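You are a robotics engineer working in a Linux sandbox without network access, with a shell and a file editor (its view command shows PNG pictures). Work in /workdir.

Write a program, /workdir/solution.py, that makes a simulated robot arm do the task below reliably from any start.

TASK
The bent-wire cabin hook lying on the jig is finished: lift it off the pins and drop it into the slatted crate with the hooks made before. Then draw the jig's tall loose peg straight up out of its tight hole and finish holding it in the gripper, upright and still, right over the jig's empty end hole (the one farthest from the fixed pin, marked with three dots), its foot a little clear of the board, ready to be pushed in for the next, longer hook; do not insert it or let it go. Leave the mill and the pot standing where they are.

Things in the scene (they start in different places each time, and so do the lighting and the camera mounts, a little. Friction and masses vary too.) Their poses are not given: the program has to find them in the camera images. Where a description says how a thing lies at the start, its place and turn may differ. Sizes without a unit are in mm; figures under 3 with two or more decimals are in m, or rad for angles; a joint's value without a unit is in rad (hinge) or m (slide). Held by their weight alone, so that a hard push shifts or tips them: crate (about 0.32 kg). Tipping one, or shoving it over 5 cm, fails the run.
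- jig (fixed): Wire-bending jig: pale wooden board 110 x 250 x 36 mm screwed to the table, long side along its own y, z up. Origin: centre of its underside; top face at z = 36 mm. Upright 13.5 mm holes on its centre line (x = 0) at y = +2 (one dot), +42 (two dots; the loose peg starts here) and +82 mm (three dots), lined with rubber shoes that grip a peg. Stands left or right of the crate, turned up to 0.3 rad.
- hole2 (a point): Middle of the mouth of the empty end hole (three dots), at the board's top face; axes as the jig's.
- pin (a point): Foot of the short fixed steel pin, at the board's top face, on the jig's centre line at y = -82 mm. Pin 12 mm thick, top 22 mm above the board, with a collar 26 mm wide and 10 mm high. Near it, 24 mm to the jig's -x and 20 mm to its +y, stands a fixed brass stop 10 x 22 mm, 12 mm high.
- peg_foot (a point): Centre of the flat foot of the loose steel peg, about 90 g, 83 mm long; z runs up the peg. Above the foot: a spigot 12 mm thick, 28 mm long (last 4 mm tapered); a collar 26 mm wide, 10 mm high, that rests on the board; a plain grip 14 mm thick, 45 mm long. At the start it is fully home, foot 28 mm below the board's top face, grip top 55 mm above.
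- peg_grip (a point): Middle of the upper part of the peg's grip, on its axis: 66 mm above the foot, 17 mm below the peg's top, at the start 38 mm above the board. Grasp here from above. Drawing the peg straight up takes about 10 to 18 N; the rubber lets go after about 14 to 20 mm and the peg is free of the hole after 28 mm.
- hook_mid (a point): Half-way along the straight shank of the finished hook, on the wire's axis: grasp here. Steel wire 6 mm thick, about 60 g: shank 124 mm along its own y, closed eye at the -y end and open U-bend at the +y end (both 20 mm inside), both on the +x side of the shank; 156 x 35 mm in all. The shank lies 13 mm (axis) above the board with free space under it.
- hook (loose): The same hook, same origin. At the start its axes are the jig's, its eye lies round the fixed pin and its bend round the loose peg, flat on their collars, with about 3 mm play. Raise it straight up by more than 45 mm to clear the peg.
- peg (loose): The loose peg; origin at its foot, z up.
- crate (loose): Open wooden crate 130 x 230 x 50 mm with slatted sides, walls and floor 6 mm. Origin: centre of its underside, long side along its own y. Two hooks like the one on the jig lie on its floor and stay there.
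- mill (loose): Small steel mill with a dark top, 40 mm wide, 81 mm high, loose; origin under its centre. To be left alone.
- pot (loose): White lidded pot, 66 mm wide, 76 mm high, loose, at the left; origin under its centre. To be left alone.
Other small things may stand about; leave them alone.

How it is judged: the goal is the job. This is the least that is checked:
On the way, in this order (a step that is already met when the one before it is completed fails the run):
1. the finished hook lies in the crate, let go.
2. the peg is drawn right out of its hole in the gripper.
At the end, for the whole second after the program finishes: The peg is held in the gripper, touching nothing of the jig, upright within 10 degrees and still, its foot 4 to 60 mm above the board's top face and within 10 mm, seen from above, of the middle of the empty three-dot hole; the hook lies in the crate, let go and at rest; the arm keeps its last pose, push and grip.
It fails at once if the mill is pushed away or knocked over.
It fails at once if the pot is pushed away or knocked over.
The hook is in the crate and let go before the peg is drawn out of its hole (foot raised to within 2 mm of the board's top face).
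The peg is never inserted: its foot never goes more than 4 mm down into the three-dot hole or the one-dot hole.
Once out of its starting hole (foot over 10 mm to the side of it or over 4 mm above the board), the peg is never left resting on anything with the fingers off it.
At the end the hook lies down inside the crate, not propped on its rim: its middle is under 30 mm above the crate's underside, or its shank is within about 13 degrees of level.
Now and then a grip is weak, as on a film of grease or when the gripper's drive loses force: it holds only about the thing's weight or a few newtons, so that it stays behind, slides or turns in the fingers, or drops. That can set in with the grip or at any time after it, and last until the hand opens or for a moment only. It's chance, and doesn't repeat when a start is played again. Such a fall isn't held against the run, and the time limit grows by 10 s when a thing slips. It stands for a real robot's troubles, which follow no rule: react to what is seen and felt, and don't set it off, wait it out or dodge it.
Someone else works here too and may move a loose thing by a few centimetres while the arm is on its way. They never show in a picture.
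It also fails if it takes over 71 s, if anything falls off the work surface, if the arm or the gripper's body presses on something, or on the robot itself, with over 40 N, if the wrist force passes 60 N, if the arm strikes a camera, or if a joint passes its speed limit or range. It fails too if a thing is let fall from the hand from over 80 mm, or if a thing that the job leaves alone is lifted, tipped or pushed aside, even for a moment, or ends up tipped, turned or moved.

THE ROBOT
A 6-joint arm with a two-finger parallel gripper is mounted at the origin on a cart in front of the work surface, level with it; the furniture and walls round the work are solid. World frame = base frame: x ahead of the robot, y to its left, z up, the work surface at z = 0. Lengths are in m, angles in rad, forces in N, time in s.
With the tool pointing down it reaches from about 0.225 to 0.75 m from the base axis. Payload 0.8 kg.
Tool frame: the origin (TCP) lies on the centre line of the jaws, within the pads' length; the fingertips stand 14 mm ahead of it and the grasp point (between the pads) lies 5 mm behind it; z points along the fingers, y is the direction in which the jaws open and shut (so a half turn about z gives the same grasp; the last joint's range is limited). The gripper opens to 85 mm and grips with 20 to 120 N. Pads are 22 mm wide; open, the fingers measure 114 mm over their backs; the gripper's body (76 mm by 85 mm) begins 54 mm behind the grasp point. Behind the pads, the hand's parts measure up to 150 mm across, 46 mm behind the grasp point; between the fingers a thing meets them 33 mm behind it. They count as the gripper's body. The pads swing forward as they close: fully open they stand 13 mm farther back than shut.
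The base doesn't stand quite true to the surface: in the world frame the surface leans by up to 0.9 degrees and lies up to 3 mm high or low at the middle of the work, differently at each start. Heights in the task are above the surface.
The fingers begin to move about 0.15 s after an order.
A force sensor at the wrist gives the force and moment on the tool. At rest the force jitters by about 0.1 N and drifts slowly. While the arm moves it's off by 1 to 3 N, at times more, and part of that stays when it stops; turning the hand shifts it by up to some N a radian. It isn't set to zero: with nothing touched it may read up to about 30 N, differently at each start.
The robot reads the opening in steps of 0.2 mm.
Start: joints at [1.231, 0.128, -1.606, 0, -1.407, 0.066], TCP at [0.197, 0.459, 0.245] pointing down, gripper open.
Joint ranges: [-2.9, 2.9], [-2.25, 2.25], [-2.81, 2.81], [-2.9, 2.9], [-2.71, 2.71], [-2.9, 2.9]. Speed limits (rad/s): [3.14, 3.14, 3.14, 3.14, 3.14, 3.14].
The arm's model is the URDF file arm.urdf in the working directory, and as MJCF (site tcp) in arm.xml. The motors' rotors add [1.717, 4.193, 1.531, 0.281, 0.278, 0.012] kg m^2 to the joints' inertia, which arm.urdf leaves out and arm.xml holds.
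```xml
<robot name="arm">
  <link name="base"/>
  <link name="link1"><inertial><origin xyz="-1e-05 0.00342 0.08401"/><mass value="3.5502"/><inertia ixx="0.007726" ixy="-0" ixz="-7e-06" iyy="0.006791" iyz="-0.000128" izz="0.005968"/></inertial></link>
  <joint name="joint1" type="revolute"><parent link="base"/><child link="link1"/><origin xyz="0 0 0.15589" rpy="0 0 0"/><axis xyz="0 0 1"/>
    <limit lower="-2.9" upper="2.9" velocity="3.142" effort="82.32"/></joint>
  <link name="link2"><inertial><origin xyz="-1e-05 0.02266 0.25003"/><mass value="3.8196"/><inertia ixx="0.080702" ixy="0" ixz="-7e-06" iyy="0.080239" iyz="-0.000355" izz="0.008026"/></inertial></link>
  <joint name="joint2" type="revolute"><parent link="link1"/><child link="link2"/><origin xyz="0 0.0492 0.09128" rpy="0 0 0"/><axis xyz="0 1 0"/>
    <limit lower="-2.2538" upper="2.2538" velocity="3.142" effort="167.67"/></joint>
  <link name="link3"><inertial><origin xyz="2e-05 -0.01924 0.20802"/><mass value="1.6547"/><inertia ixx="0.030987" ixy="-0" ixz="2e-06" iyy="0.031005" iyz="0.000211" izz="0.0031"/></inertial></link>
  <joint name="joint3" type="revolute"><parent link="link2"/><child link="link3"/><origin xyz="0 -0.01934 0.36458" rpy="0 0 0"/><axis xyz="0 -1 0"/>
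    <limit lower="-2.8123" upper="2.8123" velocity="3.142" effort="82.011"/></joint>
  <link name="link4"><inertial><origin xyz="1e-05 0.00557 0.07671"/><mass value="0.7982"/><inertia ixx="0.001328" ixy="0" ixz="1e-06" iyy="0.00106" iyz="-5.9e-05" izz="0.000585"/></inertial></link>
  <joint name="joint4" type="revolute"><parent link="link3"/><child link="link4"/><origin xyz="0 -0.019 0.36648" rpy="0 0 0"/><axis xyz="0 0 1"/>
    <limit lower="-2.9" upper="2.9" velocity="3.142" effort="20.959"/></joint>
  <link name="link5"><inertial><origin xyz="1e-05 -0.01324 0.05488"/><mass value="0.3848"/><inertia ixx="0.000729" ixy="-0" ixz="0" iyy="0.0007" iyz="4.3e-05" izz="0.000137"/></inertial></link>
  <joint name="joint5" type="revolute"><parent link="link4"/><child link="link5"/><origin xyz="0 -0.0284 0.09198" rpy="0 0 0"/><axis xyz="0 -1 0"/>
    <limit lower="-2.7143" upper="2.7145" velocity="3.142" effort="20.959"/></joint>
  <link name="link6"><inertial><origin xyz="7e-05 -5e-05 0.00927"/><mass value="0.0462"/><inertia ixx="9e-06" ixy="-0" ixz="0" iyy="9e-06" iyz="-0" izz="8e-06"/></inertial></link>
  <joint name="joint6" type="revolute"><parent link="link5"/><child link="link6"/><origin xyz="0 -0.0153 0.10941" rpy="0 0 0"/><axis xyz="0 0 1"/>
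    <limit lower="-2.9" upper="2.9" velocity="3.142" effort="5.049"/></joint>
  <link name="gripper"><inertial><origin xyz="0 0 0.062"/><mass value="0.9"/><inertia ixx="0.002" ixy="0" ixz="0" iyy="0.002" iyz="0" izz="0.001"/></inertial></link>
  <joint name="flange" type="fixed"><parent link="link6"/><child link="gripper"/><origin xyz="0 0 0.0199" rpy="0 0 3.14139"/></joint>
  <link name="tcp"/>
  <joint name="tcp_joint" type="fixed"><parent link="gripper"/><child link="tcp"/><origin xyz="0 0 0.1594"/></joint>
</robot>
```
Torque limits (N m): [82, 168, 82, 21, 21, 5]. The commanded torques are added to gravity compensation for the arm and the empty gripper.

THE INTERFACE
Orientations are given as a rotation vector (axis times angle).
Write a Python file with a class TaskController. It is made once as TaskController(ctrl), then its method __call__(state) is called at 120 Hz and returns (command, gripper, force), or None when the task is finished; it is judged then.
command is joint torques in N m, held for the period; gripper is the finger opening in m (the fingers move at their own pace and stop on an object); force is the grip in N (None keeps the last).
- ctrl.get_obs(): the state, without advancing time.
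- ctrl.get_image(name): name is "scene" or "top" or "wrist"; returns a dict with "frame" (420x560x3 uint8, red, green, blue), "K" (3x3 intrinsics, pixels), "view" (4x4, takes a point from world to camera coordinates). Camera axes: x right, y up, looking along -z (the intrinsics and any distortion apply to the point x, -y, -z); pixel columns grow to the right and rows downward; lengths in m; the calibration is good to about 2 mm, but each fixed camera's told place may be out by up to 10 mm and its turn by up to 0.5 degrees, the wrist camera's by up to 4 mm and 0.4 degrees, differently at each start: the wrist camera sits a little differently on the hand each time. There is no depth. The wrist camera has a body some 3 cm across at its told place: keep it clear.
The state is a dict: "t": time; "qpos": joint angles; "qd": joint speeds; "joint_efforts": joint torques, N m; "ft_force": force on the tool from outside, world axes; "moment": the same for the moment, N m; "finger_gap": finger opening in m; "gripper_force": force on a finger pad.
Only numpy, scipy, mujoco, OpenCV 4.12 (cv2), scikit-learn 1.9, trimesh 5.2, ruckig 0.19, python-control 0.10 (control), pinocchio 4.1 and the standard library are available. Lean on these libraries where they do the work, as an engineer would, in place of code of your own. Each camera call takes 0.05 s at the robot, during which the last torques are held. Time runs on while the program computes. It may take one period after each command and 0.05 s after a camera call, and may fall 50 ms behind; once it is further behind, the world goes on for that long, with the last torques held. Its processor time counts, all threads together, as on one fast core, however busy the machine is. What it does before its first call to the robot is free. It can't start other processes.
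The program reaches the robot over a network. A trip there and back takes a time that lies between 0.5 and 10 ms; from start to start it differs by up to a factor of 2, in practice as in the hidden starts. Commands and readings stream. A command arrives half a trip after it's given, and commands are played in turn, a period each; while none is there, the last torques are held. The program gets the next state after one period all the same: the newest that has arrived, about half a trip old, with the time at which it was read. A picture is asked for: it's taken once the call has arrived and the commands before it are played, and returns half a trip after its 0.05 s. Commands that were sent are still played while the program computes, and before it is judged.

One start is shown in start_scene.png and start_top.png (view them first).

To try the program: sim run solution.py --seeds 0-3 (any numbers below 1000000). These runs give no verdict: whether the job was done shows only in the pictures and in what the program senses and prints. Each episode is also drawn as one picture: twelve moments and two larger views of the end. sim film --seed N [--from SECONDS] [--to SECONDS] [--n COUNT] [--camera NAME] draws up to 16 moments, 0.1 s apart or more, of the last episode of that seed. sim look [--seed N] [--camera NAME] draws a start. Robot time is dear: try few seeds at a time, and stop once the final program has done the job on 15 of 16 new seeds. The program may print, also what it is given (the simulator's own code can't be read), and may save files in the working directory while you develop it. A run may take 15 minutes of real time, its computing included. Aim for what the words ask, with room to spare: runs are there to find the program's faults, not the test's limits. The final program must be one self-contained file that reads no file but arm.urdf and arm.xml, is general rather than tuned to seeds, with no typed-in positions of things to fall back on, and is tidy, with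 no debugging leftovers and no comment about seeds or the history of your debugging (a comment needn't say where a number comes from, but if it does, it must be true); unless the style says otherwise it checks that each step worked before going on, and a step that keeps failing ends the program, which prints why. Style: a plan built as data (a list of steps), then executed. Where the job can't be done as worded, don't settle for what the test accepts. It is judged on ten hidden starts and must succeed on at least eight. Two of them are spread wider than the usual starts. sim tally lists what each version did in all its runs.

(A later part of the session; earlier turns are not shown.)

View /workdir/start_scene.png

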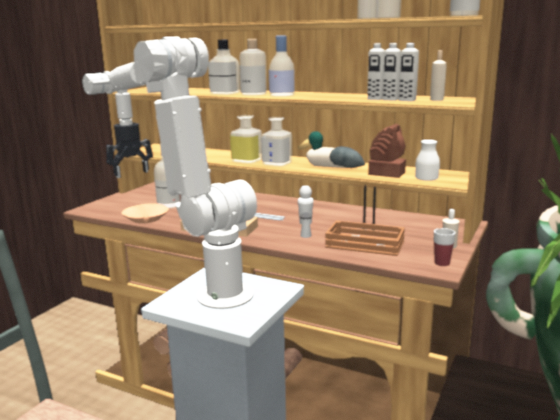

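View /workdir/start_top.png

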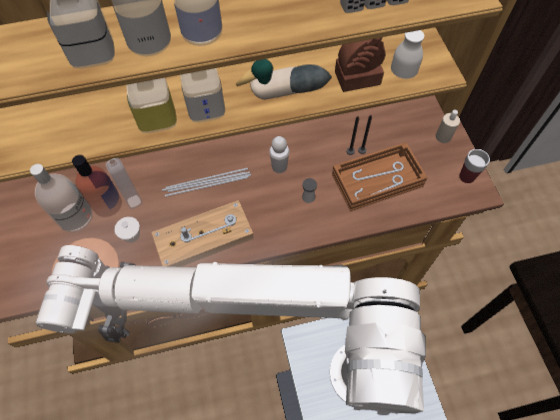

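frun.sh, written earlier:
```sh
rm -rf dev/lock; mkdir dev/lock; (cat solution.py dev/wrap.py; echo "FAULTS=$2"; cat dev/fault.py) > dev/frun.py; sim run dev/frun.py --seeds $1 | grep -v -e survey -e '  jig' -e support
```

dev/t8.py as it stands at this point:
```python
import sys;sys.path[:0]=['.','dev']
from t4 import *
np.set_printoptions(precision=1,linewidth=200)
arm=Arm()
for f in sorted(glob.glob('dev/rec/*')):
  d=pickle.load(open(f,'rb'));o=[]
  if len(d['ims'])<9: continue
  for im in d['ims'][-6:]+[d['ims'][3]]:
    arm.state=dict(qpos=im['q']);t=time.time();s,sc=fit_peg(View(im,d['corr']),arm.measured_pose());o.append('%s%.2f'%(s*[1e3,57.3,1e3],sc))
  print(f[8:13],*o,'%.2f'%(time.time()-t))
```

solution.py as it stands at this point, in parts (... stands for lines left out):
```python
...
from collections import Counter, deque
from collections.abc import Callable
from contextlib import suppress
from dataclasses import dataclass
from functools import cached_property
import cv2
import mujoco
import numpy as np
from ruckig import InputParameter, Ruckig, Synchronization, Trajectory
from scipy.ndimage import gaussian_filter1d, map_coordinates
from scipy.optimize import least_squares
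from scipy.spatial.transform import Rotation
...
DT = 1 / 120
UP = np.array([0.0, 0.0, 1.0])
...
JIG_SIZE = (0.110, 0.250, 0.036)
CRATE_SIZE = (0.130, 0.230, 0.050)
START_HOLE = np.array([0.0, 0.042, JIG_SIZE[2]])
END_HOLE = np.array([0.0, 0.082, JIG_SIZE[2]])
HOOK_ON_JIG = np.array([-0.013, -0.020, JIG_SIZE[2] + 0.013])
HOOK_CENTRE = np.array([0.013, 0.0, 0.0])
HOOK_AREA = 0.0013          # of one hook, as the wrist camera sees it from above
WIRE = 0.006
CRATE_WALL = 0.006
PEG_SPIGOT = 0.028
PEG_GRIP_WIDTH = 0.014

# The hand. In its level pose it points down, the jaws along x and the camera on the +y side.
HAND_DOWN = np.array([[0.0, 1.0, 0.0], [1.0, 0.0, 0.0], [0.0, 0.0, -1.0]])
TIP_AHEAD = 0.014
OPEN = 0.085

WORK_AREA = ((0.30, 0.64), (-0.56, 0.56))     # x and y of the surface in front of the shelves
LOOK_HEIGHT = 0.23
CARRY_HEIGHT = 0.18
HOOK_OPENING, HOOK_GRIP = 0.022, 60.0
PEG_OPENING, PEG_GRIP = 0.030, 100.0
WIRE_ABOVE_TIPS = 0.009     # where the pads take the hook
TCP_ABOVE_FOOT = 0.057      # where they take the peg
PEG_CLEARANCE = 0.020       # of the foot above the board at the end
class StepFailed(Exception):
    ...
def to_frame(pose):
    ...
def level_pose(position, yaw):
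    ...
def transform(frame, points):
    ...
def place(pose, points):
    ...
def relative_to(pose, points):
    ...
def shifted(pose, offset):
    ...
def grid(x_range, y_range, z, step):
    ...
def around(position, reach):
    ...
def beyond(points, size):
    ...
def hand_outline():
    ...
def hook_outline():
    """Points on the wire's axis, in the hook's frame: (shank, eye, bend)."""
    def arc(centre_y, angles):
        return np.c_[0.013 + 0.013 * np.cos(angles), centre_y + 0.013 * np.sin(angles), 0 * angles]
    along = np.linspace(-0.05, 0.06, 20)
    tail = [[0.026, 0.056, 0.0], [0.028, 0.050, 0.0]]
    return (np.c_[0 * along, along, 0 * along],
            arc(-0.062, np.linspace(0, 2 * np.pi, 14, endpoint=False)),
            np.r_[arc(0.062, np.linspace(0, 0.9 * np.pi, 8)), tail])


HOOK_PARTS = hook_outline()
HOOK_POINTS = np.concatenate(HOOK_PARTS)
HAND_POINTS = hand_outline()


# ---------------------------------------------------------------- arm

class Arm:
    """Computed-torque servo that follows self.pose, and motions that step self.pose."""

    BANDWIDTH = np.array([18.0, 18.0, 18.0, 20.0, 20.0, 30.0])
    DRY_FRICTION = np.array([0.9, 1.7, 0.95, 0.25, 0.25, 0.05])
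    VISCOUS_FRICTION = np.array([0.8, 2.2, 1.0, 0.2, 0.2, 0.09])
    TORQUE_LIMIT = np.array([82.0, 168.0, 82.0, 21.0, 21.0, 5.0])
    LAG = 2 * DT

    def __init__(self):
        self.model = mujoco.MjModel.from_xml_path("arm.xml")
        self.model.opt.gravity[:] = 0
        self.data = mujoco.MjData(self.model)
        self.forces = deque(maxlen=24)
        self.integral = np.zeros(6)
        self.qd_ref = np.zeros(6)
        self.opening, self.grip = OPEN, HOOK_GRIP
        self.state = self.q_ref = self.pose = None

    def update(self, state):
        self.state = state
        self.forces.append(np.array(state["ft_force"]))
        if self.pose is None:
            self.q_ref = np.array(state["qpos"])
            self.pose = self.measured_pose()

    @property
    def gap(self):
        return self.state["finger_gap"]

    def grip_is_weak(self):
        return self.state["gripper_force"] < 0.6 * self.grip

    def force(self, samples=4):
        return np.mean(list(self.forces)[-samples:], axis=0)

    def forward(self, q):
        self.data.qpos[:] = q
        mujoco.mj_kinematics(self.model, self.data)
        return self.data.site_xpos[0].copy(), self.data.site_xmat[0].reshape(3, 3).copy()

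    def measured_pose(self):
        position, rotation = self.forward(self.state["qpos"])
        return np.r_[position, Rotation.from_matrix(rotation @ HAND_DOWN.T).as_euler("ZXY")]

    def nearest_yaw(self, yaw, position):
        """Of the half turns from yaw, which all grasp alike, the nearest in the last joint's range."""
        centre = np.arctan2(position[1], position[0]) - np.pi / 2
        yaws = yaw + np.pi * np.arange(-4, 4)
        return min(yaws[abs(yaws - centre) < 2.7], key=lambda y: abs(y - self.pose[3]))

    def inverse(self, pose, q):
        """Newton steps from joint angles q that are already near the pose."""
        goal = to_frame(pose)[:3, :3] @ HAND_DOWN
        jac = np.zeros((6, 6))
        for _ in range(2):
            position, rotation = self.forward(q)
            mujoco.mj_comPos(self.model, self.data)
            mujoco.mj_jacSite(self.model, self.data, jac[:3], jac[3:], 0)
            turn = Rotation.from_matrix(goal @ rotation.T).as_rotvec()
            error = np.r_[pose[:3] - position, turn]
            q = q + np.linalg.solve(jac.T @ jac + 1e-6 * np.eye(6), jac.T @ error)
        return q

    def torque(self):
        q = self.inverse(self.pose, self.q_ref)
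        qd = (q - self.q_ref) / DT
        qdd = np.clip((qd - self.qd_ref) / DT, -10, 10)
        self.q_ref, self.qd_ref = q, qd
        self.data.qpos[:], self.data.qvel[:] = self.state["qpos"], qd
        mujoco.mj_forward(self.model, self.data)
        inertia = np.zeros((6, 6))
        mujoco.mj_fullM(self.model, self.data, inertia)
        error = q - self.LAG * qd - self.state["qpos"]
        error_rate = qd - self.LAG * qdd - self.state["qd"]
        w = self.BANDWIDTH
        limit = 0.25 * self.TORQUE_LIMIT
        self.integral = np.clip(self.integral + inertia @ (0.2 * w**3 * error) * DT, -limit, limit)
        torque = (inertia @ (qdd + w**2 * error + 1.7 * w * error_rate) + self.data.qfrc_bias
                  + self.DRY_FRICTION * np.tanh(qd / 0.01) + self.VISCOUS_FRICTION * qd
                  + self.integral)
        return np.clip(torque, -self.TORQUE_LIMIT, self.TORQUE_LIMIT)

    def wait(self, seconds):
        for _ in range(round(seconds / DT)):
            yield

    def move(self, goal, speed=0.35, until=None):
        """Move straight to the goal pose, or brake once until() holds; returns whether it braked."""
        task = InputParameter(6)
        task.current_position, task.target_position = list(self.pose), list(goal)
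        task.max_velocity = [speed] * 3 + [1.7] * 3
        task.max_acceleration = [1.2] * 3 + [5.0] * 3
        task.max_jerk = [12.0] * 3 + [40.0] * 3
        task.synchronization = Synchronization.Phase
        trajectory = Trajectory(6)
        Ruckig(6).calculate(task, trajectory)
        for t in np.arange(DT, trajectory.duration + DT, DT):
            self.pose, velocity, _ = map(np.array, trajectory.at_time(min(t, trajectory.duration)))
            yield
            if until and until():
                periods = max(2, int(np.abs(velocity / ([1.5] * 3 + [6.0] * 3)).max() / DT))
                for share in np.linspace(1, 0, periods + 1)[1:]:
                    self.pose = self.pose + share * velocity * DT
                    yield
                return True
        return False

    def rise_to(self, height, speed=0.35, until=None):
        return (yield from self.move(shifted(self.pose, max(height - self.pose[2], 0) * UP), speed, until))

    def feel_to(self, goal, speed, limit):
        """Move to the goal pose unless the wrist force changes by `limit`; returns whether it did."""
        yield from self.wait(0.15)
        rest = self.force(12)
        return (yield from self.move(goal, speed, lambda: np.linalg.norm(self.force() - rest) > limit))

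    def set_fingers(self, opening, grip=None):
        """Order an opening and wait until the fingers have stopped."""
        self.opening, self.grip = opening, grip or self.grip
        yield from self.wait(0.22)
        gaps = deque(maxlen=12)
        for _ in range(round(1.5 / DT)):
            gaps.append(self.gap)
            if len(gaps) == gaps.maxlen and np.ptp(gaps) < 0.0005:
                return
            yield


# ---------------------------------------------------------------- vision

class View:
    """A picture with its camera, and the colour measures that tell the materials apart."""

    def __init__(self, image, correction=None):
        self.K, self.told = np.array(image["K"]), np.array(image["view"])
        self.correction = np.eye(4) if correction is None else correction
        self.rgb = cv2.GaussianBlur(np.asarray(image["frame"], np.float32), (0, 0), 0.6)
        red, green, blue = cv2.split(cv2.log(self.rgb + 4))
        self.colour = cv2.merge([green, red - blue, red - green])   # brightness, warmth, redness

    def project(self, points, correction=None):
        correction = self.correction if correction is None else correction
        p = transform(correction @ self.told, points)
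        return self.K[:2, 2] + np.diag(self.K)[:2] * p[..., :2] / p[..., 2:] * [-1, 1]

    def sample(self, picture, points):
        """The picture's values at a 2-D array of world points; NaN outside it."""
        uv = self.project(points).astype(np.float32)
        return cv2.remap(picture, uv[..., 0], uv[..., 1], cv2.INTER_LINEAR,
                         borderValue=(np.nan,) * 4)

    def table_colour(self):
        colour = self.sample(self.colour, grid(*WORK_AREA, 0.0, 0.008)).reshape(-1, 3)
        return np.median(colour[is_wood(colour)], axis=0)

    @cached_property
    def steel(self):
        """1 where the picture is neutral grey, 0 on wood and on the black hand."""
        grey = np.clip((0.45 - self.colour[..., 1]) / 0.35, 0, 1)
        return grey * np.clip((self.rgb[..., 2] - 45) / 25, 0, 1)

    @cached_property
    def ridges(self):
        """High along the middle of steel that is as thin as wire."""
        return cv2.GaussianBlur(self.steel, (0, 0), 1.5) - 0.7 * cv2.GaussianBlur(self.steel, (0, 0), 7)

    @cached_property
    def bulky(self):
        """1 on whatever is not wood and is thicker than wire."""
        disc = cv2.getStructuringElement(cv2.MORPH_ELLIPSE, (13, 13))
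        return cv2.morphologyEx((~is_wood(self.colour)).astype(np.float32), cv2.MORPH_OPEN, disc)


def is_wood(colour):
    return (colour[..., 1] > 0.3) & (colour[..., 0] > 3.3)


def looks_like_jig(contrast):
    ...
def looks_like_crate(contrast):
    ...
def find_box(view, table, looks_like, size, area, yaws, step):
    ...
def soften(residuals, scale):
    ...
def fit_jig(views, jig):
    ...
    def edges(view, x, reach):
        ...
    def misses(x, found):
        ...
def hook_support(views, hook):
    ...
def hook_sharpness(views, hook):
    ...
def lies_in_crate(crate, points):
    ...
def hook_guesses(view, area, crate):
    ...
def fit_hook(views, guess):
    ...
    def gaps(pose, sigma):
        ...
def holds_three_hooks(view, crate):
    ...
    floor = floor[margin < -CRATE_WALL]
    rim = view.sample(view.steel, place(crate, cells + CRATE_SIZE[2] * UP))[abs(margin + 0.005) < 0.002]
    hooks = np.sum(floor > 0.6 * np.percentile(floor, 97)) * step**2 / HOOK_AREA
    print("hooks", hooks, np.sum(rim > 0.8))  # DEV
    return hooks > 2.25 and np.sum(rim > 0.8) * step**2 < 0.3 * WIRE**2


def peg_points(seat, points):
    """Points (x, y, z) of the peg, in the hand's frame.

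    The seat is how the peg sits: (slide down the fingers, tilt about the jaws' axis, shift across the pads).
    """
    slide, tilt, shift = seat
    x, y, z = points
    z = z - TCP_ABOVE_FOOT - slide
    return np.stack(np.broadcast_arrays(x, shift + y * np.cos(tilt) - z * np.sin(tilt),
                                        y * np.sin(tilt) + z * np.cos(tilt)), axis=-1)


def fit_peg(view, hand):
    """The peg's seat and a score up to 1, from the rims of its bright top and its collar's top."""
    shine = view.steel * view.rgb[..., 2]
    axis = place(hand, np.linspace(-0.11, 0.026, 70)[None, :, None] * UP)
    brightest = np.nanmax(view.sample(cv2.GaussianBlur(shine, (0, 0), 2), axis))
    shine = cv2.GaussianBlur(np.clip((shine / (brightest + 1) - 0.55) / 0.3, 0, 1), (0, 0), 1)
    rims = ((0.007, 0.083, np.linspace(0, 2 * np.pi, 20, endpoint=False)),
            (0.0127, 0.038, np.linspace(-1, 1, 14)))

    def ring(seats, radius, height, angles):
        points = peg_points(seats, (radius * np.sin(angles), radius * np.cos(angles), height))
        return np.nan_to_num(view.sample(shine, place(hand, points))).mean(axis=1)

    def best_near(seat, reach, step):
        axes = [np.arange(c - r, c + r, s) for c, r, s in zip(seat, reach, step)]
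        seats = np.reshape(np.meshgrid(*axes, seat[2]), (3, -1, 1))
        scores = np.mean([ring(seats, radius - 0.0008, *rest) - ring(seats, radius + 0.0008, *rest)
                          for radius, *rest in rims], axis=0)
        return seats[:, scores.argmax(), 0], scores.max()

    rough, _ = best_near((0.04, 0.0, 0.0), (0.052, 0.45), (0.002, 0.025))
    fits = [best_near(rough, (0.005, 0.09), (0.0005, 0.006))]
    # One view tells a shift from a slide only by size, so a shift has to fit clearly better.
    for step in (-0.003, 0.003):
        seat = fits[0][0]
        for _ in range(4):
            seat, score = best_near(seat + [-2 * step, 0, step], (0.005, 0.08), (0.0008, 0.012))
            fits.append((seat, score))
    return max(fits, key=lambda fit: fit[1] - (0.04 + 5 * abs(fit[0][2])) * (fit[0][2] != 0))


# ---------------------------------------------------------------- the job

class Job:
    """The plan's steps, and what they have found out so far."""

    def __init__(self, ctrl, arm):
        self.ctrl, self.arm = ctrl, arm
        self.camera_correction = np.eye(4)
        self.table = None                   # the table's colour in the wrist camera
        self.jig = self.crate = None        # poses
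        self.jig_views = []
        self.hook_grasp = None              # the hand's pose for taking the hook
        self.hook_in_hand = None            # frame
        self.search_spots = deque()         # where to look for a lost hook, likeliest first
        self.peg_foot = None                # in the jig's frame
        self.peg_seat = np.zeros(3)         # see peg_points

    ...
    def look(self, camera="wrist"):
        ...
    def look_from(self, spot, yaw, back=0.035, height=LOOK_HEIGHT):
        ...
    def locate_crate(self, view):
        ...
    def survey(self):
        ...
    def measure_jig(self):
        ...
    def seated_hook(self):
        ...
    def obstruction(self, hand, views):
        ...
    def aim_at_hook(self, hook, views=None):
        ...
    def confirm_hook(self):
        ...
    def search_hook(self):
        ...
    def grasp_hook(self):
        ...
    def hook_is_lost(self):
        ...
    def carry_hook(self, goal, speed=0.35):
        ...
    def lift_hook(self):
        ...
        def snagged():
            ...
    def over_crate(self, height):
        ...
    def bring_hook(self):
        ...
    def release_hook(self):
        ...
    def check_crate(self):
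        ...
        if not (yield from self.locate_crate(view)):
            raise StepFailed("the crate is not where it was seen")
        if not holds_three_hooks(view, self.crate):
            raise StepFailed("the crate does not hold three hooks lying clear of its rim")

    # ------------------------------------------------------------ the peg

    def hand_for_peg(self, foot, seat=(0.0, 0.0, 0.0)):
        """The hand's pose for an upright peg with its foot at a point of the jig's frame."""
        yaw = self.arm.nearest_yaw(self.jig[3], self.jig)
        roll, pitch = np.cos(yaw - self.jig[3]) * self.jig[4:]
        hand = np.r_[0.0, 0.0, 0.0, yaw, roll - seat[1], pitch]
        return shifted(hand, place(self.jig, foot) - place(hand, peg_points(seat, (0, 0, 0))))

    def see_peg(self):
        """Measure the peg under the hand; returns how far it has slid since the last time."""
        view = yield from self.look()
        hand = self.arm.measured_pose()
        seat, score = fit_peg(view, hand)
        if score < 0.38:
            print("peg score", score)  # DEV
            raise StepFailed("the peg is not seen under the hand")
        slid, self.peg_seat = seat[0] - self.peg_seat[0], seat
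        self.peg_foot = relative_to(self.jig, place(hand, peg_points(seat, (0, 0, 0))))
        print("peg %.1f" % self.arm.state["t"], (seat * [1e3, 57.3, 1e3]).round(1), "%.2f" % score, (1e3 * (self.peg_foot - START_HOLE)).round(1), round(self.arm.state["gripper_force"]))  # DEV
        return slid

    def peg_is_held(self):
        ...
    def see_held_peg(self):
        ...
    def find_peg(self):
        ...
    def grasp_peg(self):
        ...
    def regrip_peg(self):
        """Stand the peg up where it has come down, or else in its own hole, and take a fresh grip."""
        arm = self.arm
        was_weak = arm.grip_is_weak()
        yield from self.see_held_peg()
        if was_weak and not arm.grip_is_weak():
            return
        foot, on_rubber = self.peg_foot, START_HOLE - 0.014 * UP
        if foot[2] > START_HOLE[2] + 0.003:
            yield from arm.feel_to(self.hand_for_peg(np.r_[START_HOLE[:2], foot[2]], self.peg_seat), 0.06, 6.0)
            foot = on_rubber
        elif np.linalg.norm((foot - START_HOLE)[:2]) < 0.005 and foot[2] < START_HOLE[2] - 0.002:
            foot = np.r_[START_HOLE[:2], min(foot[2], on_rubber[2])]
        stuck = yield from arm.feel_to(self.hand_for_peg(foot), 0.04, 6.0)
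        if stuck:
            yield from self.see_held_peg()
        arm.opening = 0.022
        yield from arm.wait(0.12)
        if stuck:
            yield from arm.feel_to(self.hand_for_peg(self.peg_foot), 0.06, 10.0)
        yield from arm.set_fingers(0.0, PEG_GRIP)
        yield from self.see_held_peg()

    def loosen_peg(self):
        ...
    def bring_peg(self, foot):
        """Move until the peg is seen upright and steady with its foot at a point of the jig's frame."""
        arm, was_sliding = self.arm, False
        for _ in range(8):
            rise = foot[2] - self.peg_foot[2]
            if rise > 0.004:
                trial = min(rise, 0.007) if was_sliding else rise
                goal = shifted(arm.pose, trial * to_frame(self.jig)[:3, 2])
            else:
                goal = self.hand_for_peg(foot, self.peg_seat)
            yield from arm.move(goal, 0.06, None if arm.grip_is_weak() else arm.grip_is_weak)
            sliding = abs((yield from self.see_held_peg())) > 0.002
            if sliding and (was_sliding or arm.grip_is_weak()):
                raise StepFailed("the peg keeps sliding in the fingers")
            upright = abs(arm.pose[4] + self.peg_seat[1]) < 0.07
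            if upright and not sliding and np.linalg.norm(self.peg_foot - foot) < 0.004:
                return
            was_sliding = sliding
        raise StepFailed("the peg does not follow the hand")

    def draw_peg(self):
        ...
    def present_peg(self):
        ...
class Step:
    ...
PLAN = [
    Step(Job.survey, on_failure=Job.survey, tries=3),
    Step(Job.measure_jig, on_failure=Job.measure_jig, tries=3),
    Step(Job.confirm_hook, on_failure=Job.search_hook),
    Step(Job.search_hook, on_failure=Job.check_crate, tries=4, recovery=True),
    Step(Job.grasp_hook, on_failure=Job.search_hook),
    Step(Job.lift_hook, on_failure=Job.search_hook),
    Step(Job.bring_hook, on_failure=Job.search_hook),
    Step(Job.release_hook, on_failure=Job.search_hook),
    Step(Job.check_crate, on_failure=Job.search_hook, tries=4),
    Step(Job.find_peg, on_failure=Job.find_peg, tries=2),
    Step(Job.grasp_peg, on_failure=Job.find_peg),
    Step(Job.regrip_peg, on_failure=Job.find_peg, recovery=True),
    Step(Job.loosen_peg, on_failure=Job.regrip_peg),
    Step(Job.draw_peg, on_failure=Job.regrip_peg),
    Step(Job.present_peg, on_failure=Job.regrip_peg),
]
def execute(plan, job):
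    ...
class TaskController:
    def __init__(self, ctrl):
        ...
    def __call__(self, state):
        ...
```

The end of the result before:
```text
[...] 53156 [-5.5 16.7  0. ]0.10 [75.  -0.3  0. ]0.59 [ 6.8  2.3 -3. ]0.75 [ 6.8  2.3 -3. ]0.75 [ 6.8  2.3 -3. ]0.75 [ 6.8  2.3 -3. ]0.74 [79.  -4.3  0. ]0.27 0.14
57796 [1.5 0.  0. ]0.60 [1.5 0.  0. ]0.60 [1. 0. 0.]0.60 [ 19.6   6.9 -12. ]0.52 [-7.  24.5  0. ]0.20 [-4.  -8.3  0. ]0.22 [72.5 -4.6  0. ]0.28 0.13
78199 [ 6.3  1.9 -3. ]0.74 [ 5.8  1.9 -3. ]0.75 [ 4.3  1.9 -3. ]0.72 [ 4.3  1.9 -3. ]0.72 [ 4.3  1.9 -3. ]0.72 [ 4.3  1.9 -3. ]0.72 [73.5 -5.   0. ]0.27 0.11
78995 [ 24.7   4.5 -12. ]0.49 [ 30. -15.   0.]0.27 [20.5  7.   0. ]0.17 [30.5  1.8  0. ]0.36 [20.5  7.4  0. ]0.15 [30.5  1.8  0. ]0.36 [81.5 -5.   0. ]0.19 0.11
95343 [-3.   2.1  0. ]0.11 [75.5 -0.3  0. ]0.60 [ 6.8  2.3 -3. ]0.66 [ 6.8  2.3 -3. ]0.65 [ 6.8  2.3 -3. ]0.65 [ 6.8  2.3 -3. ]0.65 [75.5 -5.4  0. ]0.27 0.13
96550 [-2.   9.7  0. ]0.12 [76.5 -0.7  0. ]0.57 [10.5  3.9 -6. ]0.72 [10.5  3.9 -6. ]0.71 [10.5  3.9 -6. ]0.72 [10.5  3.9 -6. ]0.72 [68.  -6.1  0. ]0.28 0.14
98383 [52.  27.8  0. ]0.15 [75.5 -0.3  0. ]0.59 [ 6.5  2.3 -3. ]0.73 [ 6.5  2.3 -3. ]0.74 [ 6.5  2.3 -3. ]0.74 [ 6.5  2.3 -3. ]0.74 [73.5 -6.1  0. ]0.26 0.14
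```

```bash
cd /workdir; cat > dev/e6.py <<'E'
exec(open('dev/ed.py').read())
between("    rims = ((0.007","    def ring(",'''    front = np.linspace(-0.7, 0.7, 9)       # the pads hide the rims' sides
    rims = ((0.007, 0.083, np.r_[front, front + np.pi]), (0.0127, 0.038, front))

''')
rep('''    # One view tells a shift from a slide only by size, so a shift has to fit clearly better.
''','''    # One view tells a shift from a slide only by size, so shifts are tried only after a poor fit.
    if fits[0][1] > 0.56:
        return fits[0]
''')
rep("fit[1] - (0.04 + 5 * abs(fit[0][2])) * (fit[0][2] != 0))","fit[1] - 0.12 * (fit[0][2] != 0))")
save()
E
python dev/e6.py; python dev/t8.py
```

```text
13657 [56.5 -0.3  0. ]0.56 [ 5.  -0.3  0. ]0.66 [ 5.  -0.3  0. ]0.66 [ 5.  -0.3  0. ]0.65 [ 5.  -0.4  0. ]0.65 [ 5.  -0.3  0. ]0.68 [79.  -5.4  0. ]0.23 0.11
17766 [-1.5 -0.7  0. ]0.77 [-2.  -0.3  0. ]0.76 [ 1.  -0.4  0. ]0.81 [ 1.  -0.4  0. ]0.81 [ 1.  -0.4  0. ]0.81 [ 1.  -0.4  0. ]0.81 [80.  -4.6  0. ]0.36 0.09
20979 [-9.  8.  0.]0.28 [75.5 -0.3  0. ]0.61 [ 1.5 -0.3  0. ]0.72 [ 1.5 -0.3  0. ]0.73 [ 1.5 -0.3  0. ]0.74 [ 1.5 -0.3  0. ]0.73 [86.5 -4.   0. ]0.39 0.11
25017 [82.  -1.5  0. ]0.15 [76.  -0.3  0. ]0.58 [1.5 0.  0. ]0.69 [ 1.5 -0.3  0. ]0.69 [1.5 0.  0. ]0.69 [1.5 0.  0. ]0.74 [77.  -5.4  0. ]0.32 0.10
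29729 [73.5 -6.8  0. ]0.24 [75.5 -0.7  0. ]0.54 [ 1.  -2.1  0. ]0.59 [ 1.  -1.4  0. ]0.59 [ 1.  -1.4  0. ]0.59 [-0.  0.  0.]0.60 [77.  -5.4  0. ]0.27 0.09
29979 [ 4.5 -1.   0. ]0.62 [ 5.  -0.7  0. ]0.61 [15.  -2.9  0. ]0.76 [15.  -2.9  0. ]0.77 [15.  -2.9  0. ]0.77 [14.5 -2.5  0. ]0.75 [70.5 -6.1  0. ]0.40 0.10
35766 [63.5 -7.2  0. ]0.21 [76.5 -0.3  0. ]0.59 [ 1.  -0.7  0. ]0.69 [ 1.  -0.3  0. ]0.68 [ 1.  -0.3  0. ]0.69 [ 1.  -0.3  0. ]0.69 [66.  -5.7  0. ]0.26 0.10
42223 [-0.  0.  0.]0.63 [-0.  0.  0.]0.63 [-0.  0.  0.]0.63 [-0.  0.  0.]0.62 [-0.  0.  0.]0.62 [-0.  0.  0.]0.63 [75.5 -5.   0. ]0.41 0.10
46267 [57.  -0.7  0. ]0.56 [4. 0. 0.]0.60 [4. 0. 0.]0.60 [4. 0. 0.]0.60 [4.5 0.  0. ]0.60 [13.  1.  0.]0.61 [67.5 -6.1  0. ]0.39 0.10
51046 [17.5  6.1  0. ]0.11 [75.5 -0.3  0. ]0.58 [1.5 0.  0. ]0.70 [1.5 0.  0. ]0.71 [1.5 0.  0. ]0.72 [1.5 0.  0. ]0.74 [88.  -9.3  0. ]0.37 0.12
52668 [ 71.5 -18.6   0. ]0.09 [75.  -0.3  0. ]0.59 [ 0.5 -0.3  0. ]0.67 [ 0.5 -0.3  0. ]0.67 [ 0.5 -0.3  0. ]0.68 [ 0.5 -0.3  0. ]0.70 [95.  -7.9  0. ]0.41 0.09
53156 [94.5 -4.2  0. ]0.13 [73.5  0.   0. ]0.58 [ 1.  -0.3  0. ]0.70 [1. 0. 0.]0.71 [1. 0. 0.]0.71 [1. 0. 0.]0.72 [78.5 -4.3  0. ]0.35 0.08
57796 [ 1.  -0.3  0. ]0.65 [ 1.  -0.3  0. ]0.66 [ 1.  -0.3  0. ]0.66 [ 2.  -4.3  0. ]0.55 [-14.5   2.3   0. ]0.17 [-5.5 -9.7  0. ]0.39 [72.5 -4.6  0. ]0.41 0.11
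78199 [-0.  -0.7  0. ]0.67 [-0.  -0.7  0. ]0.67 [-2.  -0.7  0. ]0.67 [-2.  -0.7  0. ]0.68 [-2.  -0.7  0. ]0.68 [-2.  -0.3  0. ]0.68 [73.5 -5.   0. ]0.39 0.10
78995 [ 5.5 -6.1  0. ]0.50 [ 5.  -8.6  0. ]0.28 [20.  4.  0.]0.16 [31.   1.4  0. ]0.36 [20.   4.6  0. ]0.16 [31.5  1.4  0. ]0.36 [16.5 18.5  0. ]0.18 0.11
95343 [-6.5 13.1  0. ]0.10 [75.  -0.3  0. ]0.59 [1.5 0.  0. ]0.68 [1.5 0.  0. ]0.67 [1.5 0.  0. ]0.67 [1. 0. 0.]0.69 [75.5 -5.4  0. ]0.34 0.08
96550 [95.  -2.8  0. ]0.15 [76.  -0.7  0. ]0.55 [-0.5  0.   0. ]0.61 [-0.  0.  0.]0.62 [-0.  0.  0.]0.62 [-0.  -0.3  0. ]0.63 [69.5 -6.4  0. ]0.40 0.11
98383 [90.5 -2.8  0. ]0.13 [75.5 -0.3  0. ]0.59 [1. 0. 0.]0.66 [1. 0. 0.]0.68 [1. 0. 0.]0.68 [1. 0. 0.]0.68 [70.5 -5.7  0. ]0.29 0.10
```

```bash
cd /workdir; cat > dev/e7.py <<'E'
exec(open('dev/ed.py').read())
between("    front = np.linspace","    def ring(",'''    rims = ((0.007, 0.083, np.linspace(0, 2 * np.pi, 20, endpoint=False)),
            (0.0127, 0.038, np.linspace(-1, 1, 14)))

''')
between("    rough, _ = best_near","# ---------------------------------------------------------------- the job",'''    rough, _ = best_near((0.04, 0.0), (0.052, 0.45), (0.002, 0.025))
    return best_near(rough, (0.005, 0.09), (0.0005, 0.006))


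''')
rep("np.meshgrid(*axes, seat[2]), (3, -1, 1)","np.meshgrid(*axes), (2, -1, 1)")
between("def peg_points","def fit_peg",'''def peg_points(seat, points=(0.0, 0.0, 0.0)):
    """Points (x, y, z) of the peg, by default its foot, in the hand's frame.

    The seat is how the peg sits in the hand: (slide down the fingers, tilt about the jaws' axis).
    """
    slide, tilt = seat
    x, y, z = points
    z = z - TCP_ABOVE_FOOT - slide
    return np.stack(np.broadcast_arrays(x, y * np.cos(tilt) - z * np.sin(tilt),
                                        y * np.sin(tilt) + z * np.cos(tilt)), axis=-1)


''')
rep("peg_points(seat, (0, 0, 0))","peg_points(seat)",2)
rep("seat=(0.0, 0.0, 0.0)","seat=(0.0, 0.0)")
rep("self.peg_seat = np.zeros(3) ","self.peg_seat = np.zeros(2) ")
rep("[1e3, 57.3, 1e3]","[1e3, 57.3]")
rep("slid, self.peg_seat = seat[0] - self.peg_seat[0], seat","slid = np.linalg.norm(peg_points(seat) - peg_points(self.peg_seat))\n        self.peg_seat = seat")
rep("how far it has slid since","how far it has slipped there since")
rep("sliding = abs((yield from self.see_held_peg())) > 0.002","sliding = (yield from self.see_held_peg()) > 0.0025")
save()
E
python dev/e7.py; sed -i 's/0.0142/0.0139/' dev/fault.py; sh dev/frun.sh 18-21 "[('py',.008,9),('py',.008,.15),('hy',.4,.3),('hz',.1,.3)]"
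```

```text
seed 18: ran (37.73 s, 0.05 s of it while the program computed)
  peaks (forces smoothed over 0.04 s; joint_speed as a share of its limit): {'wrist_N': 18.28, 'joint_speed': 0.67}; upsets: ['crate was moved 35 mm at 11.8 s']
  printed:
    FAULT ('hy', 0.4, 0.3)
    gap 0.002925 58.86621415615082
    inject 11.5083
    12.3 s: bring_hook failed: the hook slipped out of the fingers.
      seated [ 0.446 -0.161  0.052 -0.254  0.004 -0.007] [ 0.475 -0.257 -0.066 -0.14  -0.08  -0.01 ] 0.0
    crate [0.463 0.235 0.    0.04  0.    0.   ] 0.87384945
    hooks 1.8384615384615384 0
      guess [0.375 0.08  0.005 1.047 0.    0.   ] [ 0.374  0.081  0.004  1.004 -0.024 -0.017] 1.0 0.6377201
      guess [0.375 0.08  0.005 4.189 0.    3.142] [ 0.374  0.083  0.009  4.121 -0.009  3.228] 0.72493404 0.5439798
      guess [0.37  0.095 0.045 4.084 0.    3.142] [ 0.375  0.082  0.008  4.099 -0.06   3.265] 0.72368896 0.5421444
      guess [0.373 0.095 0.045 0.942 0.    0.   ] [ 0.374  0.082  0.006  0.996 -0.004 -0.042] 1.0 0.63778704
      guess [0.385 0.075 0.005 1.047 0.    3.142] [ 0.373  0.084  0.008  1.04  -0.053  1.995] 0.83953124 0.5404688
      guess [0.39  0.083 0.045 1.047 0.    0.   ] [ 0.374  0.082  0.006  1.002 -0.011 -0.066] 1.0 0.63711303
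    obstruction [np.int64(8), np.int64(7), np.int64(7), np.int64(1), np.int64(13), np.int64(0), np.int64(23)]
    touched 0.004043940859692178
    gap 0.002535 59.723961353302
    crate [0.464 0.236 0.    0.04  0.    0.   ] 0.5302379
    crate [0.465 0.234 0.    0.04  0.    0.   ] 0.47209165
    crate [0.463 0.238 0.    0.04  0.    0.   ] 0.8499285
    hooks 2.643846153846154 0
    peg 31.8 [75.  -0.3] 0.55 [  0.1   0.7 -30.4] 0
    peg 33.7 [ 1.  -0.4] 0.63 [  0.    0.5 -28.8] 97
    peg 34.7 [ 0.5 -0.3] 0.63 [ 0.4  0.7 -3.8] 100
    peg 35.5 [ 1.  -0.1] 0.64 [-0.1  0.2 17.6] 100
    peg 36.4 [1. 0.] 0.65 [ 0.  40.1 20. ] 8
    The grip is weak, but the peg is holding still.
    Done: the hook is in the crate and the peg is held over the end hole.
    rec 50025_23041
seed 19: ran (28.04 s)
  peaks (forces smoothed over 0.04 s; joint_speed as a share of its limit): {'wrist_N': 20.86, 'joint_speed': 0.55}
  printed:
    FAULT ('py', 0.008, 0.15)
    gap 0.00312 58.83315145969391
    crate [0.428 0.226 0.    0.04  0.    0.   ] 0.65333235
    crate [0.429 0.224 0.    0.04  0.    0.   ] 0.5507249
    crate [0.43  0.228 0.    0.04  0.    0.   ] 0.837861
    hooks 2.6815384615384614 0
    peg 21.8 [75.  -0.3] 0.59 [ -0.    0.7 -30.4] 0
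    peg 23.8 [ 1.  -0.3] 0.66 [  0.1   0.3 -28.8] 97
    peg 24.8 [ 0.5 -0.3] 0.66 [ 0.5  0.5 -3.3] 100
    peg 25.5 [ 1.  -0.3] 0.67 [-0.   0.6 17. ] 100
    inject 25.6917
    peg 26.1 [ 1.  -0.3] 0.67 [-0.1 19.3 18.7] 97
    peg 26.7 [ 1.  -0.3] 0.67 [-0.  40.3 20. ] 97
    Done: the hook is in the crate and the peg is held over the end hole.
    rec 62411_22994
seed 20: ran (28.82 s)
  peaks (forces smoothed over 0.04 s; joint_speed as a share of its limit): {'wrist_N': 16.73, 'joint_speed': 0.55}; upsets: ['crate was moved 26 mm at 1.6 s']
  printed:
    FAULT ('py', 0.008, 9)
    gap 0.00312 58.81686866283417
    crate [0.446 0.147 0.    0.28  0.    0.   ] 0.49515307
    crate [0.444 0.148 0.    0.28  0.    0.   ] 0.5378842
    crate [0.445 0.149 0.    0.28  0.    0.   ] 0.8575871
    hooks 2.666153846153846 0
    peg 20.6 [74.5  0.7] 0.56 [ -0.1  -1.7 -29.9] 0
    peg 22.5 [4.5 4.3] 0.60 [  0.1  -4.4 -32.2] 48
    22.5 s: loosen_peg failed: the grip on the peg is weak.
    peg 22.7 [4.5 4.6] 0.59 [  0.1  -4.8 -32.2] 32
    peg 23.7 [0.5 4.6] 0.59 [  0.2  -4.7 -32.2] 97
    peg 24.9 [0.5 4.6] 0.53 [ 0.1 -4.8 -4.9] 99
    peg 25.6 [0.5 4.6] 0.53 [-0.2 -5.  18.6] 99
    peg 26.2 [0.5 4.6] 0.51 [ 0.1 -4.9 20.2] 99
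    inject 26.4667
    peg 26.9 [-0.   4.3] 0.51 [-0.1 19.4 20.5] 2
    peg 27.5 [-0.   4.3] 0.51 [ 0.1 40.5 20. ] 2
    The grip is weak, but the peg is holding still.
    Done: the hook is in the crate and the peg is held over the end hole.
    rec 99798_23000
seed 21: ran (34.69 s)
  peaks (forces smoothed over 0.04 s; joint_speed as a share of its limit): {'wrist_N': 18.93, 'joint_speed': 0.56}
  printed:
    FAULT ('hz', 0.1, 0.3)
    gap 0.00312 58.8295716047287
    inject 9.675
    10.4 s: bring_hook failed: the hook slipped out of the fingers.
      seated [ 0.465  0.245  0.05  -0.244 -0.01   0.008] [ 0.467  0.248  0.049 -0.266 -0.008  0.01 ] 0.995204
    gap 0.00312 58.790284395217896
    crate [ 0.455 -0.122  0.    -0.24   0.     0.   ] 0.59407765
    crate [ 0.456 -0.121  0.    -0.24   0.     0.   ] 0.563813
    crate [ 0.454 -0.126  0.    -0.24   0.     0.   ] 0.83895576
    hooks 2.933076923076923 0
    peg 28.8 [75.  -0.3] 0.58 [ -0.1  -0.7 -30.3] 0
    peg 30.7 [ 1.  -0.3] 0.63 [  0.1  -0.2 -28.8] 97
    peg 31.7 [ 0.5 -0.3] 0.63 [ 0.4 -0.2 -3.4] 99
    peg 32.4 [ 1.  -0.3] 0.63 [-0.2 -0.3 17.1] 99
    peg 33.4 [ 1.  -0.3] 0.64 [ 0.2 40.1 20.1] 99
    Done: the hook is in the crate and the peg is held over the end hole.
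    rec 43028_23031
seed 18 drawn, picture: /workdir/pics/film_33_18.png
seed 19 drawn, picture: /workdir/pics/film_33_19.png
seed 20 drawn, picture: /workdir/pics/film_33_20.png
seed 21 drawn, picture: /workdir/pics/film_33_21.png
4 run
```

```bash
cd /workdir; python - <<'E'
import pickle,glob,cv2,numpy as np
T=[]
for tag,ks in(('99798',(8,9,-3,-1)),('50025',(-2,-1))):
    d=pickle.load(open(glob.glob('dev/rec/%s*'%tag)[0],'rb'))
    for k in ks: T.append(cv2.resize(d['ims'][k]['frame'][170:340,230:350,::-1],None,fx=2.7,fy=2.7))
cv2.imwrite('dev/a.png',np.hstack(T))
print(d['log'][-100::5,11].round())
E
```

View /workdir/dev/a.png

View /workdir/pics/film_33_18.png

```text
[100. 100. 100. 100. 100. 100. 100. 100. 100. 100. 100. 100. 100. 100.
 100. 100. 100. 100. 100. 100.]
```

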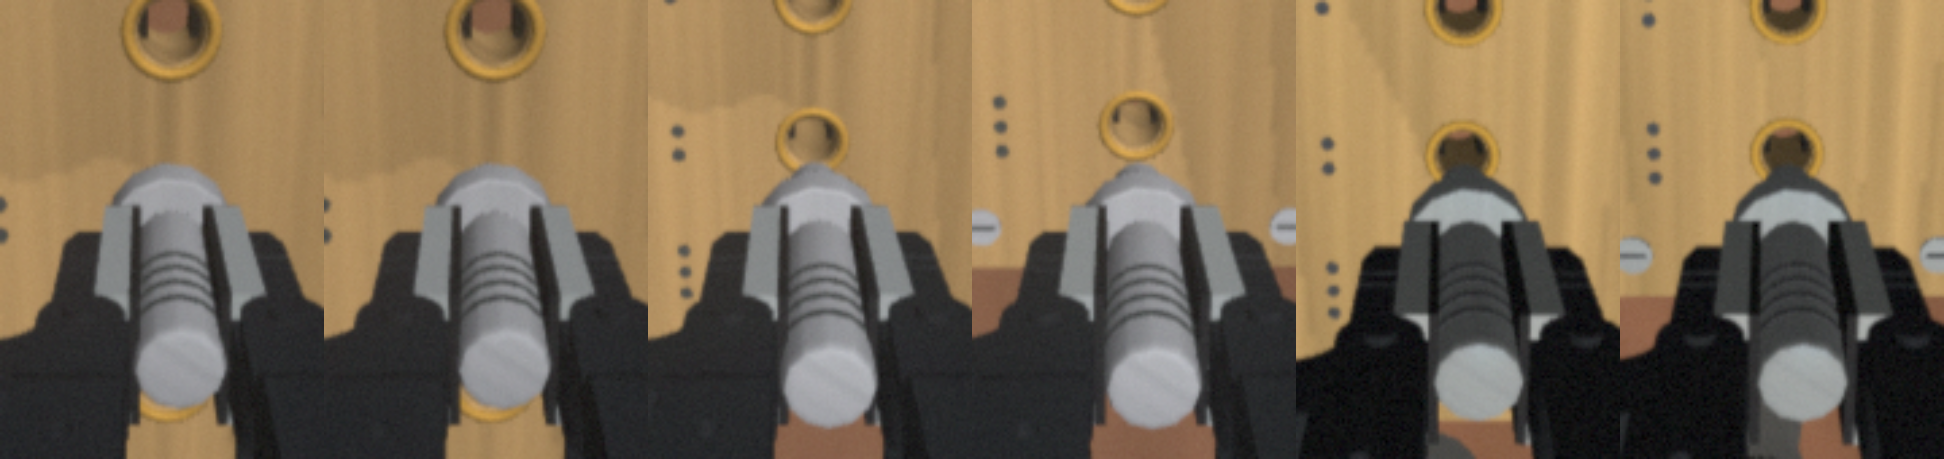

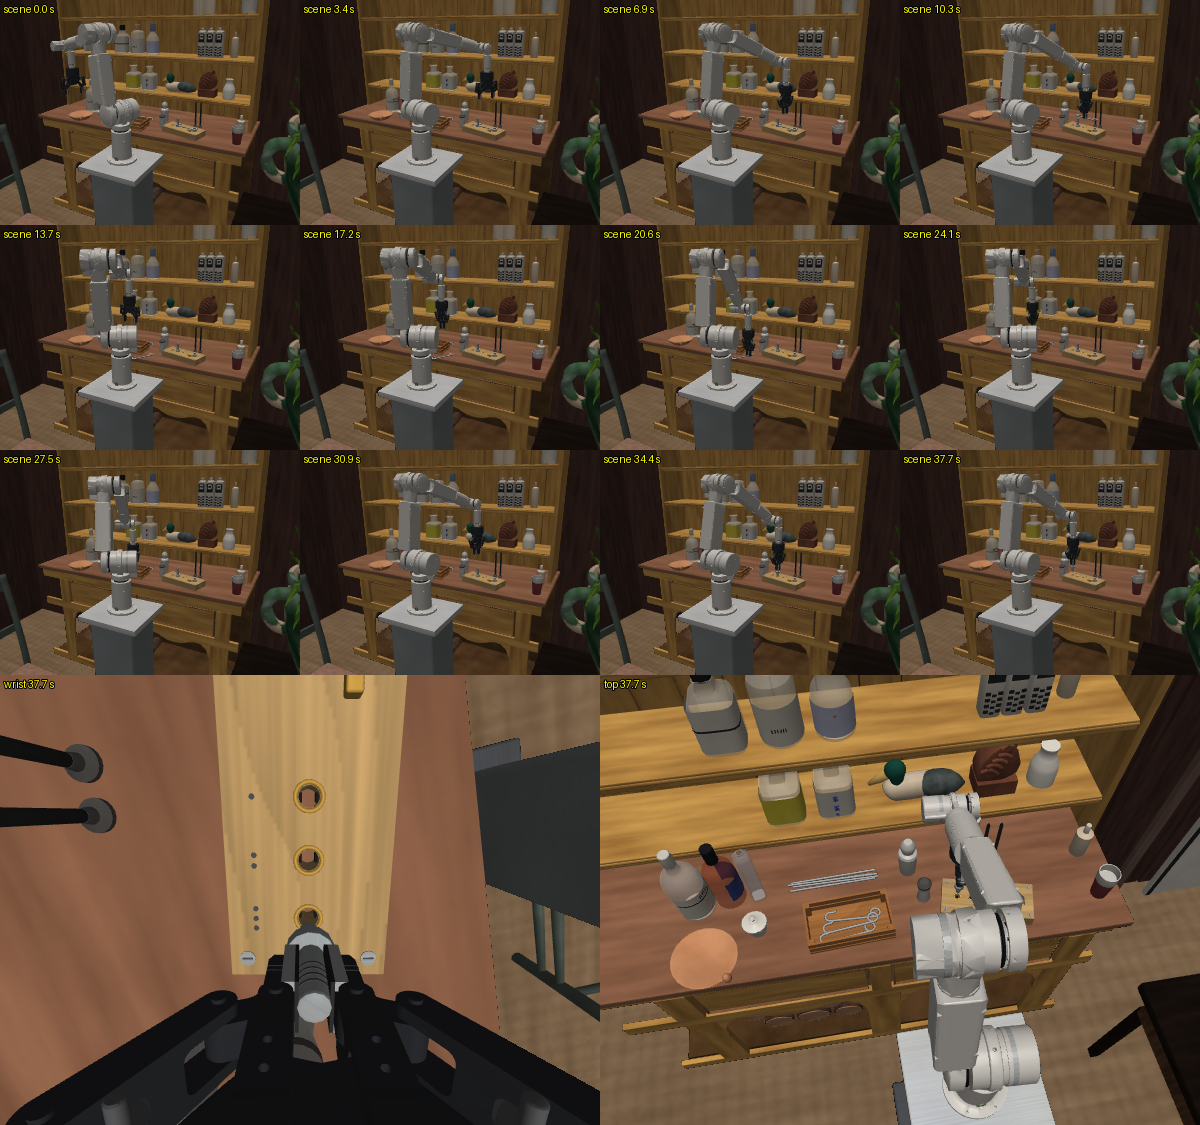

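```bash
cd /workdir; cat > dev/e8.py <<'E'
exec(open('dev/ed.py').read())
between("def fit_peg","    def best_near",'''def fit_peg(view, hand):
    """The peg's seat and a score up to 1, from its bright top and its collar's outline against the board."""
    shine = view.steel * view.rgb[..., 2]
    axis = place(hand, np.linspace(-0.11, 0.026, 70)[None, :, None] * UP)
    brightest = np.nanmax(view.sample(cv2.GaussianBlur(shine, (0, 0), 2), axis))
    bright = cv2.GaussianBlur(np.clip((shine / (brightest + 1) - 0.45) / 0.4, 0, 1), (0, 0), 1)
    beside_spigot = np.linspace(0.3, 0.9, 7)
    rims = ((bright, 0.007, PEG_LENGTH, np.linspace(0, 2 * np.pi, 20, endpoint=False)),
            (cv2.GaussianBlur(view.grey, (0, 0), 1), 0.0125, PEG_SPIGOT, np.r_[-beside_spigot, beside_spigot]))

    def contrast(seats, picture, radius, height, angles):
        inner, outer = (place(hand, peg_points(seats, (r * np.sin(angles), r * np.cos(angles), height)))
                        for r in (radius - 0.0009, radius + 0.0009))
        return np.nan_to_num(view.sample(picture, inner) - view.sample(picture, outer)).mean(axis=1)

''')
between("        scores = np.mean([ring(","        return seats[:, scores",'''        scores = np.mean([contrast(seats, *rim) for rim in rims], axis=0)
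''')
between('''    @cached_property
    def steel''','''    @cached_property
    def ridges''','''    @cached_property
    def grey(self):
        """1 where the picture has no colour, 0 on wood."""
        return np.clip((0.45 - self.colour[..., 1]) / 0.35, 0, 1)

    @cached_property
    def steel(self):
        """As grey, but 0 on the black hand."""
        return self.grey * np.clip((self.rgb[..., 2] - 45) / 25, 0, 1)

''')
rep("PEG_SPIGOT = 0.028\n","PEG_LENGTH = 0.083\nPEG_SPIGOT = 0.028\n")
rep('''            yield from arm.move(goal, 0.06, None if arm.grip_is_weak() else arm.grip_is_weak)
''','''            was_weak = arm.grip_is_weak()
            yield from arm.move(goal, 0.06, None if was_weak else arm.grip_is_weak)
''')
rep('''            if upright and not sliding and np''','''            steady = not sliding and (was_weak or not arm.grip_is_weak())
            if upright and steady and np''')
save()
E
python dev/e8.py; sed -i 's/\[1e3,57.3,1e3\]/[1e3,57.3]/' dev/t8.py; python dev/t8.py
```

```text
13657 [58.  -1.4]0.59 [ 4.5 -1.8]0.68 [ 4.5 -1.8]0.65 [ 5.  -1.4]0.61 [ 4.5 -1.8]0.63 [ 4.5 -1.4]0.64 [86.  -6.1]0.24 0.05
17766 [-2.  -1.8]0.79 [-3.  -1.8]0.77 [-0.  -1.8]0.83 [ 0.5 -1.4]0.80 [-0.  -1.8]0.82 [-0.  -1.8]0.82 [81.  -4.6]0.29 0.05
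20979 [-7.5 12.1]0.19 [77.  -0.7]0.66 [ 1.5 -0.7]0.77 [ 1.5 -0.7]0.75 [ 1.5 -0.7]0.76 [ 1.5 -0.7]0.77 [93.  -4.6]0.29 0.06
25017 [-11.    2.5]0.09 [78.  -1.1]0.66 [ 1.  -1.4]0.76 [ 1.5 -1.1]0.71 [ 1.  -1.4]0.74 [ 1.  -1.1]0.76 [81.5 -6.1]0.28 0.08
29729 [77.  -7.5]0.17 [76.5 -1.1]0.61 [-0.  -1.4]0.67 [ 0.5 -1.1]0.63 [-0.  -1.4]0.66 [-0.  -1.4]0.67 [90.  -6.8]0.29 0.08
29979 [ 4.5 -1.4]0.68 [ 5.  -1.4]0.68 [14.5 -3.6]0.80 [14.5 -3.2]0.78 [14.5 -3.6]0.80 [14.5 -3.2]0.79 [70.  -6.1]0.30 0.09
35766 [66.5 -7.9]0.14 [77.  -0.7]0.66 [ 0.5 -1.1]0.76 [ 1.  -0.7]0.73 [ 0.5 -1.1]0.74 [ 0.5 -1.1]0.74 [86.  -7.5]0.26 0.09
42223 [ 0.5 -1.4]0.68 [ 0.5 -1.4]0.68 [-0.  -1.4]0.69 [ 0.5 -1.1]0.64 [-0.  -1.1]0.67 [-0.  -1.1]0.68 [77.5 -5.4]0.31 0.09
43028 [67.  -7.2]0.17 [76.  -0.7]0.65 [ 0.5 -1.1]0.74 [ 1.  -0.7]0.70 [ 0.5 -1.1]0.72 [ 0.5 -1.1]0.73 [76. -5.]0.30 0.08
46267 [57.  -0.7]0.65 [ 4.5 -0.7]0.66 [ 5. -1.]0.64 [ 5.  -0.3]0.59 [ 5.  -0.7]0.62 [13.5  0.7]0.57 [69.  -6.4]0.29 0.07
50025 [-5.5  0.7]0.09 [75.5 -0.7]0.61 [ 0.5 -1.1]0.72 [ 1.  -1.1]0.66 [ 1.  -1.1]0.70 [ 0.5 -1.1]0.72 [81.5 -6.8]0.27 0.08
51046 [22.  -1.4]0.14 [77.  -1.1]0.65 [ 1.  -1.4]0.70 [ 1.  -1.4]0.68 [ 1.  -1.4]0.70 [ 1.  -1.1]0.71 [86.  -8.9]0.30 0.08
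52668 [-1.  15.1]0.10 [76.  -0.7]0.67 [ 0.5 -1.1]0.76 [ 0.5 -0.7]0.70 [ 0.5 -1.1]0.73 [ 0.5 -0.7]0.74 [93.5 -7.5]0.35 0.06
53156 [-14.   13.4]0.12 [76.5 -1.1]0.65 [ 0.5 -1.4]0.74 [ 0.5 -1.1]0.72 [ 0.5 -1.1]0.73 [ 0.5 -1.1]0.74 [95.  -6.1]0.33 0.09
57796 [ 0.5 -1.8]0.65 [ 0.5 -1.4]0.62 [ 0.5 -1.4]0.64 [ 2.  -3.6]0.50 [-13.5   4.8]0.19 [-4.5 -8.9]0.29 [75.  -5.4]0.30 0.09
62411 [76.  -0.7]0.66 [ 0.5 -1.4]0.76 [ 0.5 -1.1]0.70 [ 0.5 -1.4]0.75 [ 0.5 -1.1]0.76 [ 0.5 -1.1]0.76 [95.  -5.7]0.26 0.07
78199 [-0.  -1.4]0.73 [-0.  -1.4]0.73 [-2.5 -1.4]0.74 [-2.  -1.1]0.70 [-2.  -1.4]0.71 [-2.  -1.4]0.72 [75.  -5.4]0.28 0.08
78995 [ 6. -5.]0.47 [ 28.  -11.1]0.38 [ 71.  -28.9]0.29 [30.5  1.8]0.45 [ 71.  -28.9]0.28 [30.5  1.8]0.45 [78.  -4.6]0.20 0.08
95343 [-2.  11.5]0.11 [76.5 -0.7]0.66 [ 0.5 -1.1]0.75 [ 1.  -1.1]0.72 [ 1.  -1.1]0.74 [ 0.5 -1.1]0.75 [77.5 -5.7]0.29 0.08
96550 [-6.   2.9]0.10 [76.  -0.7]0.63 [-0.  -1.4]0.69 [ 0.5 -1.1]0.62 [-0.  -1.1]0.66 [-0.  -1.1]0.67 [70.5 -6.5]0.31 0.06
98383 [-13.   24.4]0.09 [76.5 -0.7]0.65 [ 1.  -1.1]0.71 [ 1.  -0.7]0.67 [ 1.  -1.1]0.70 [ 1.  -0.7]0.71 [89.  -7.5]0.28 0.07
99798 [-2.5 -1.1]0.72 [-2.  -0.7]0.68 [-2.  -0.7]0.71 [-2.5 -0.7]0.73 [-2.5 -0.7]0.73 [-2.5 -0.7]0.72 [86.5 -8.3]0.36 0.07
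```

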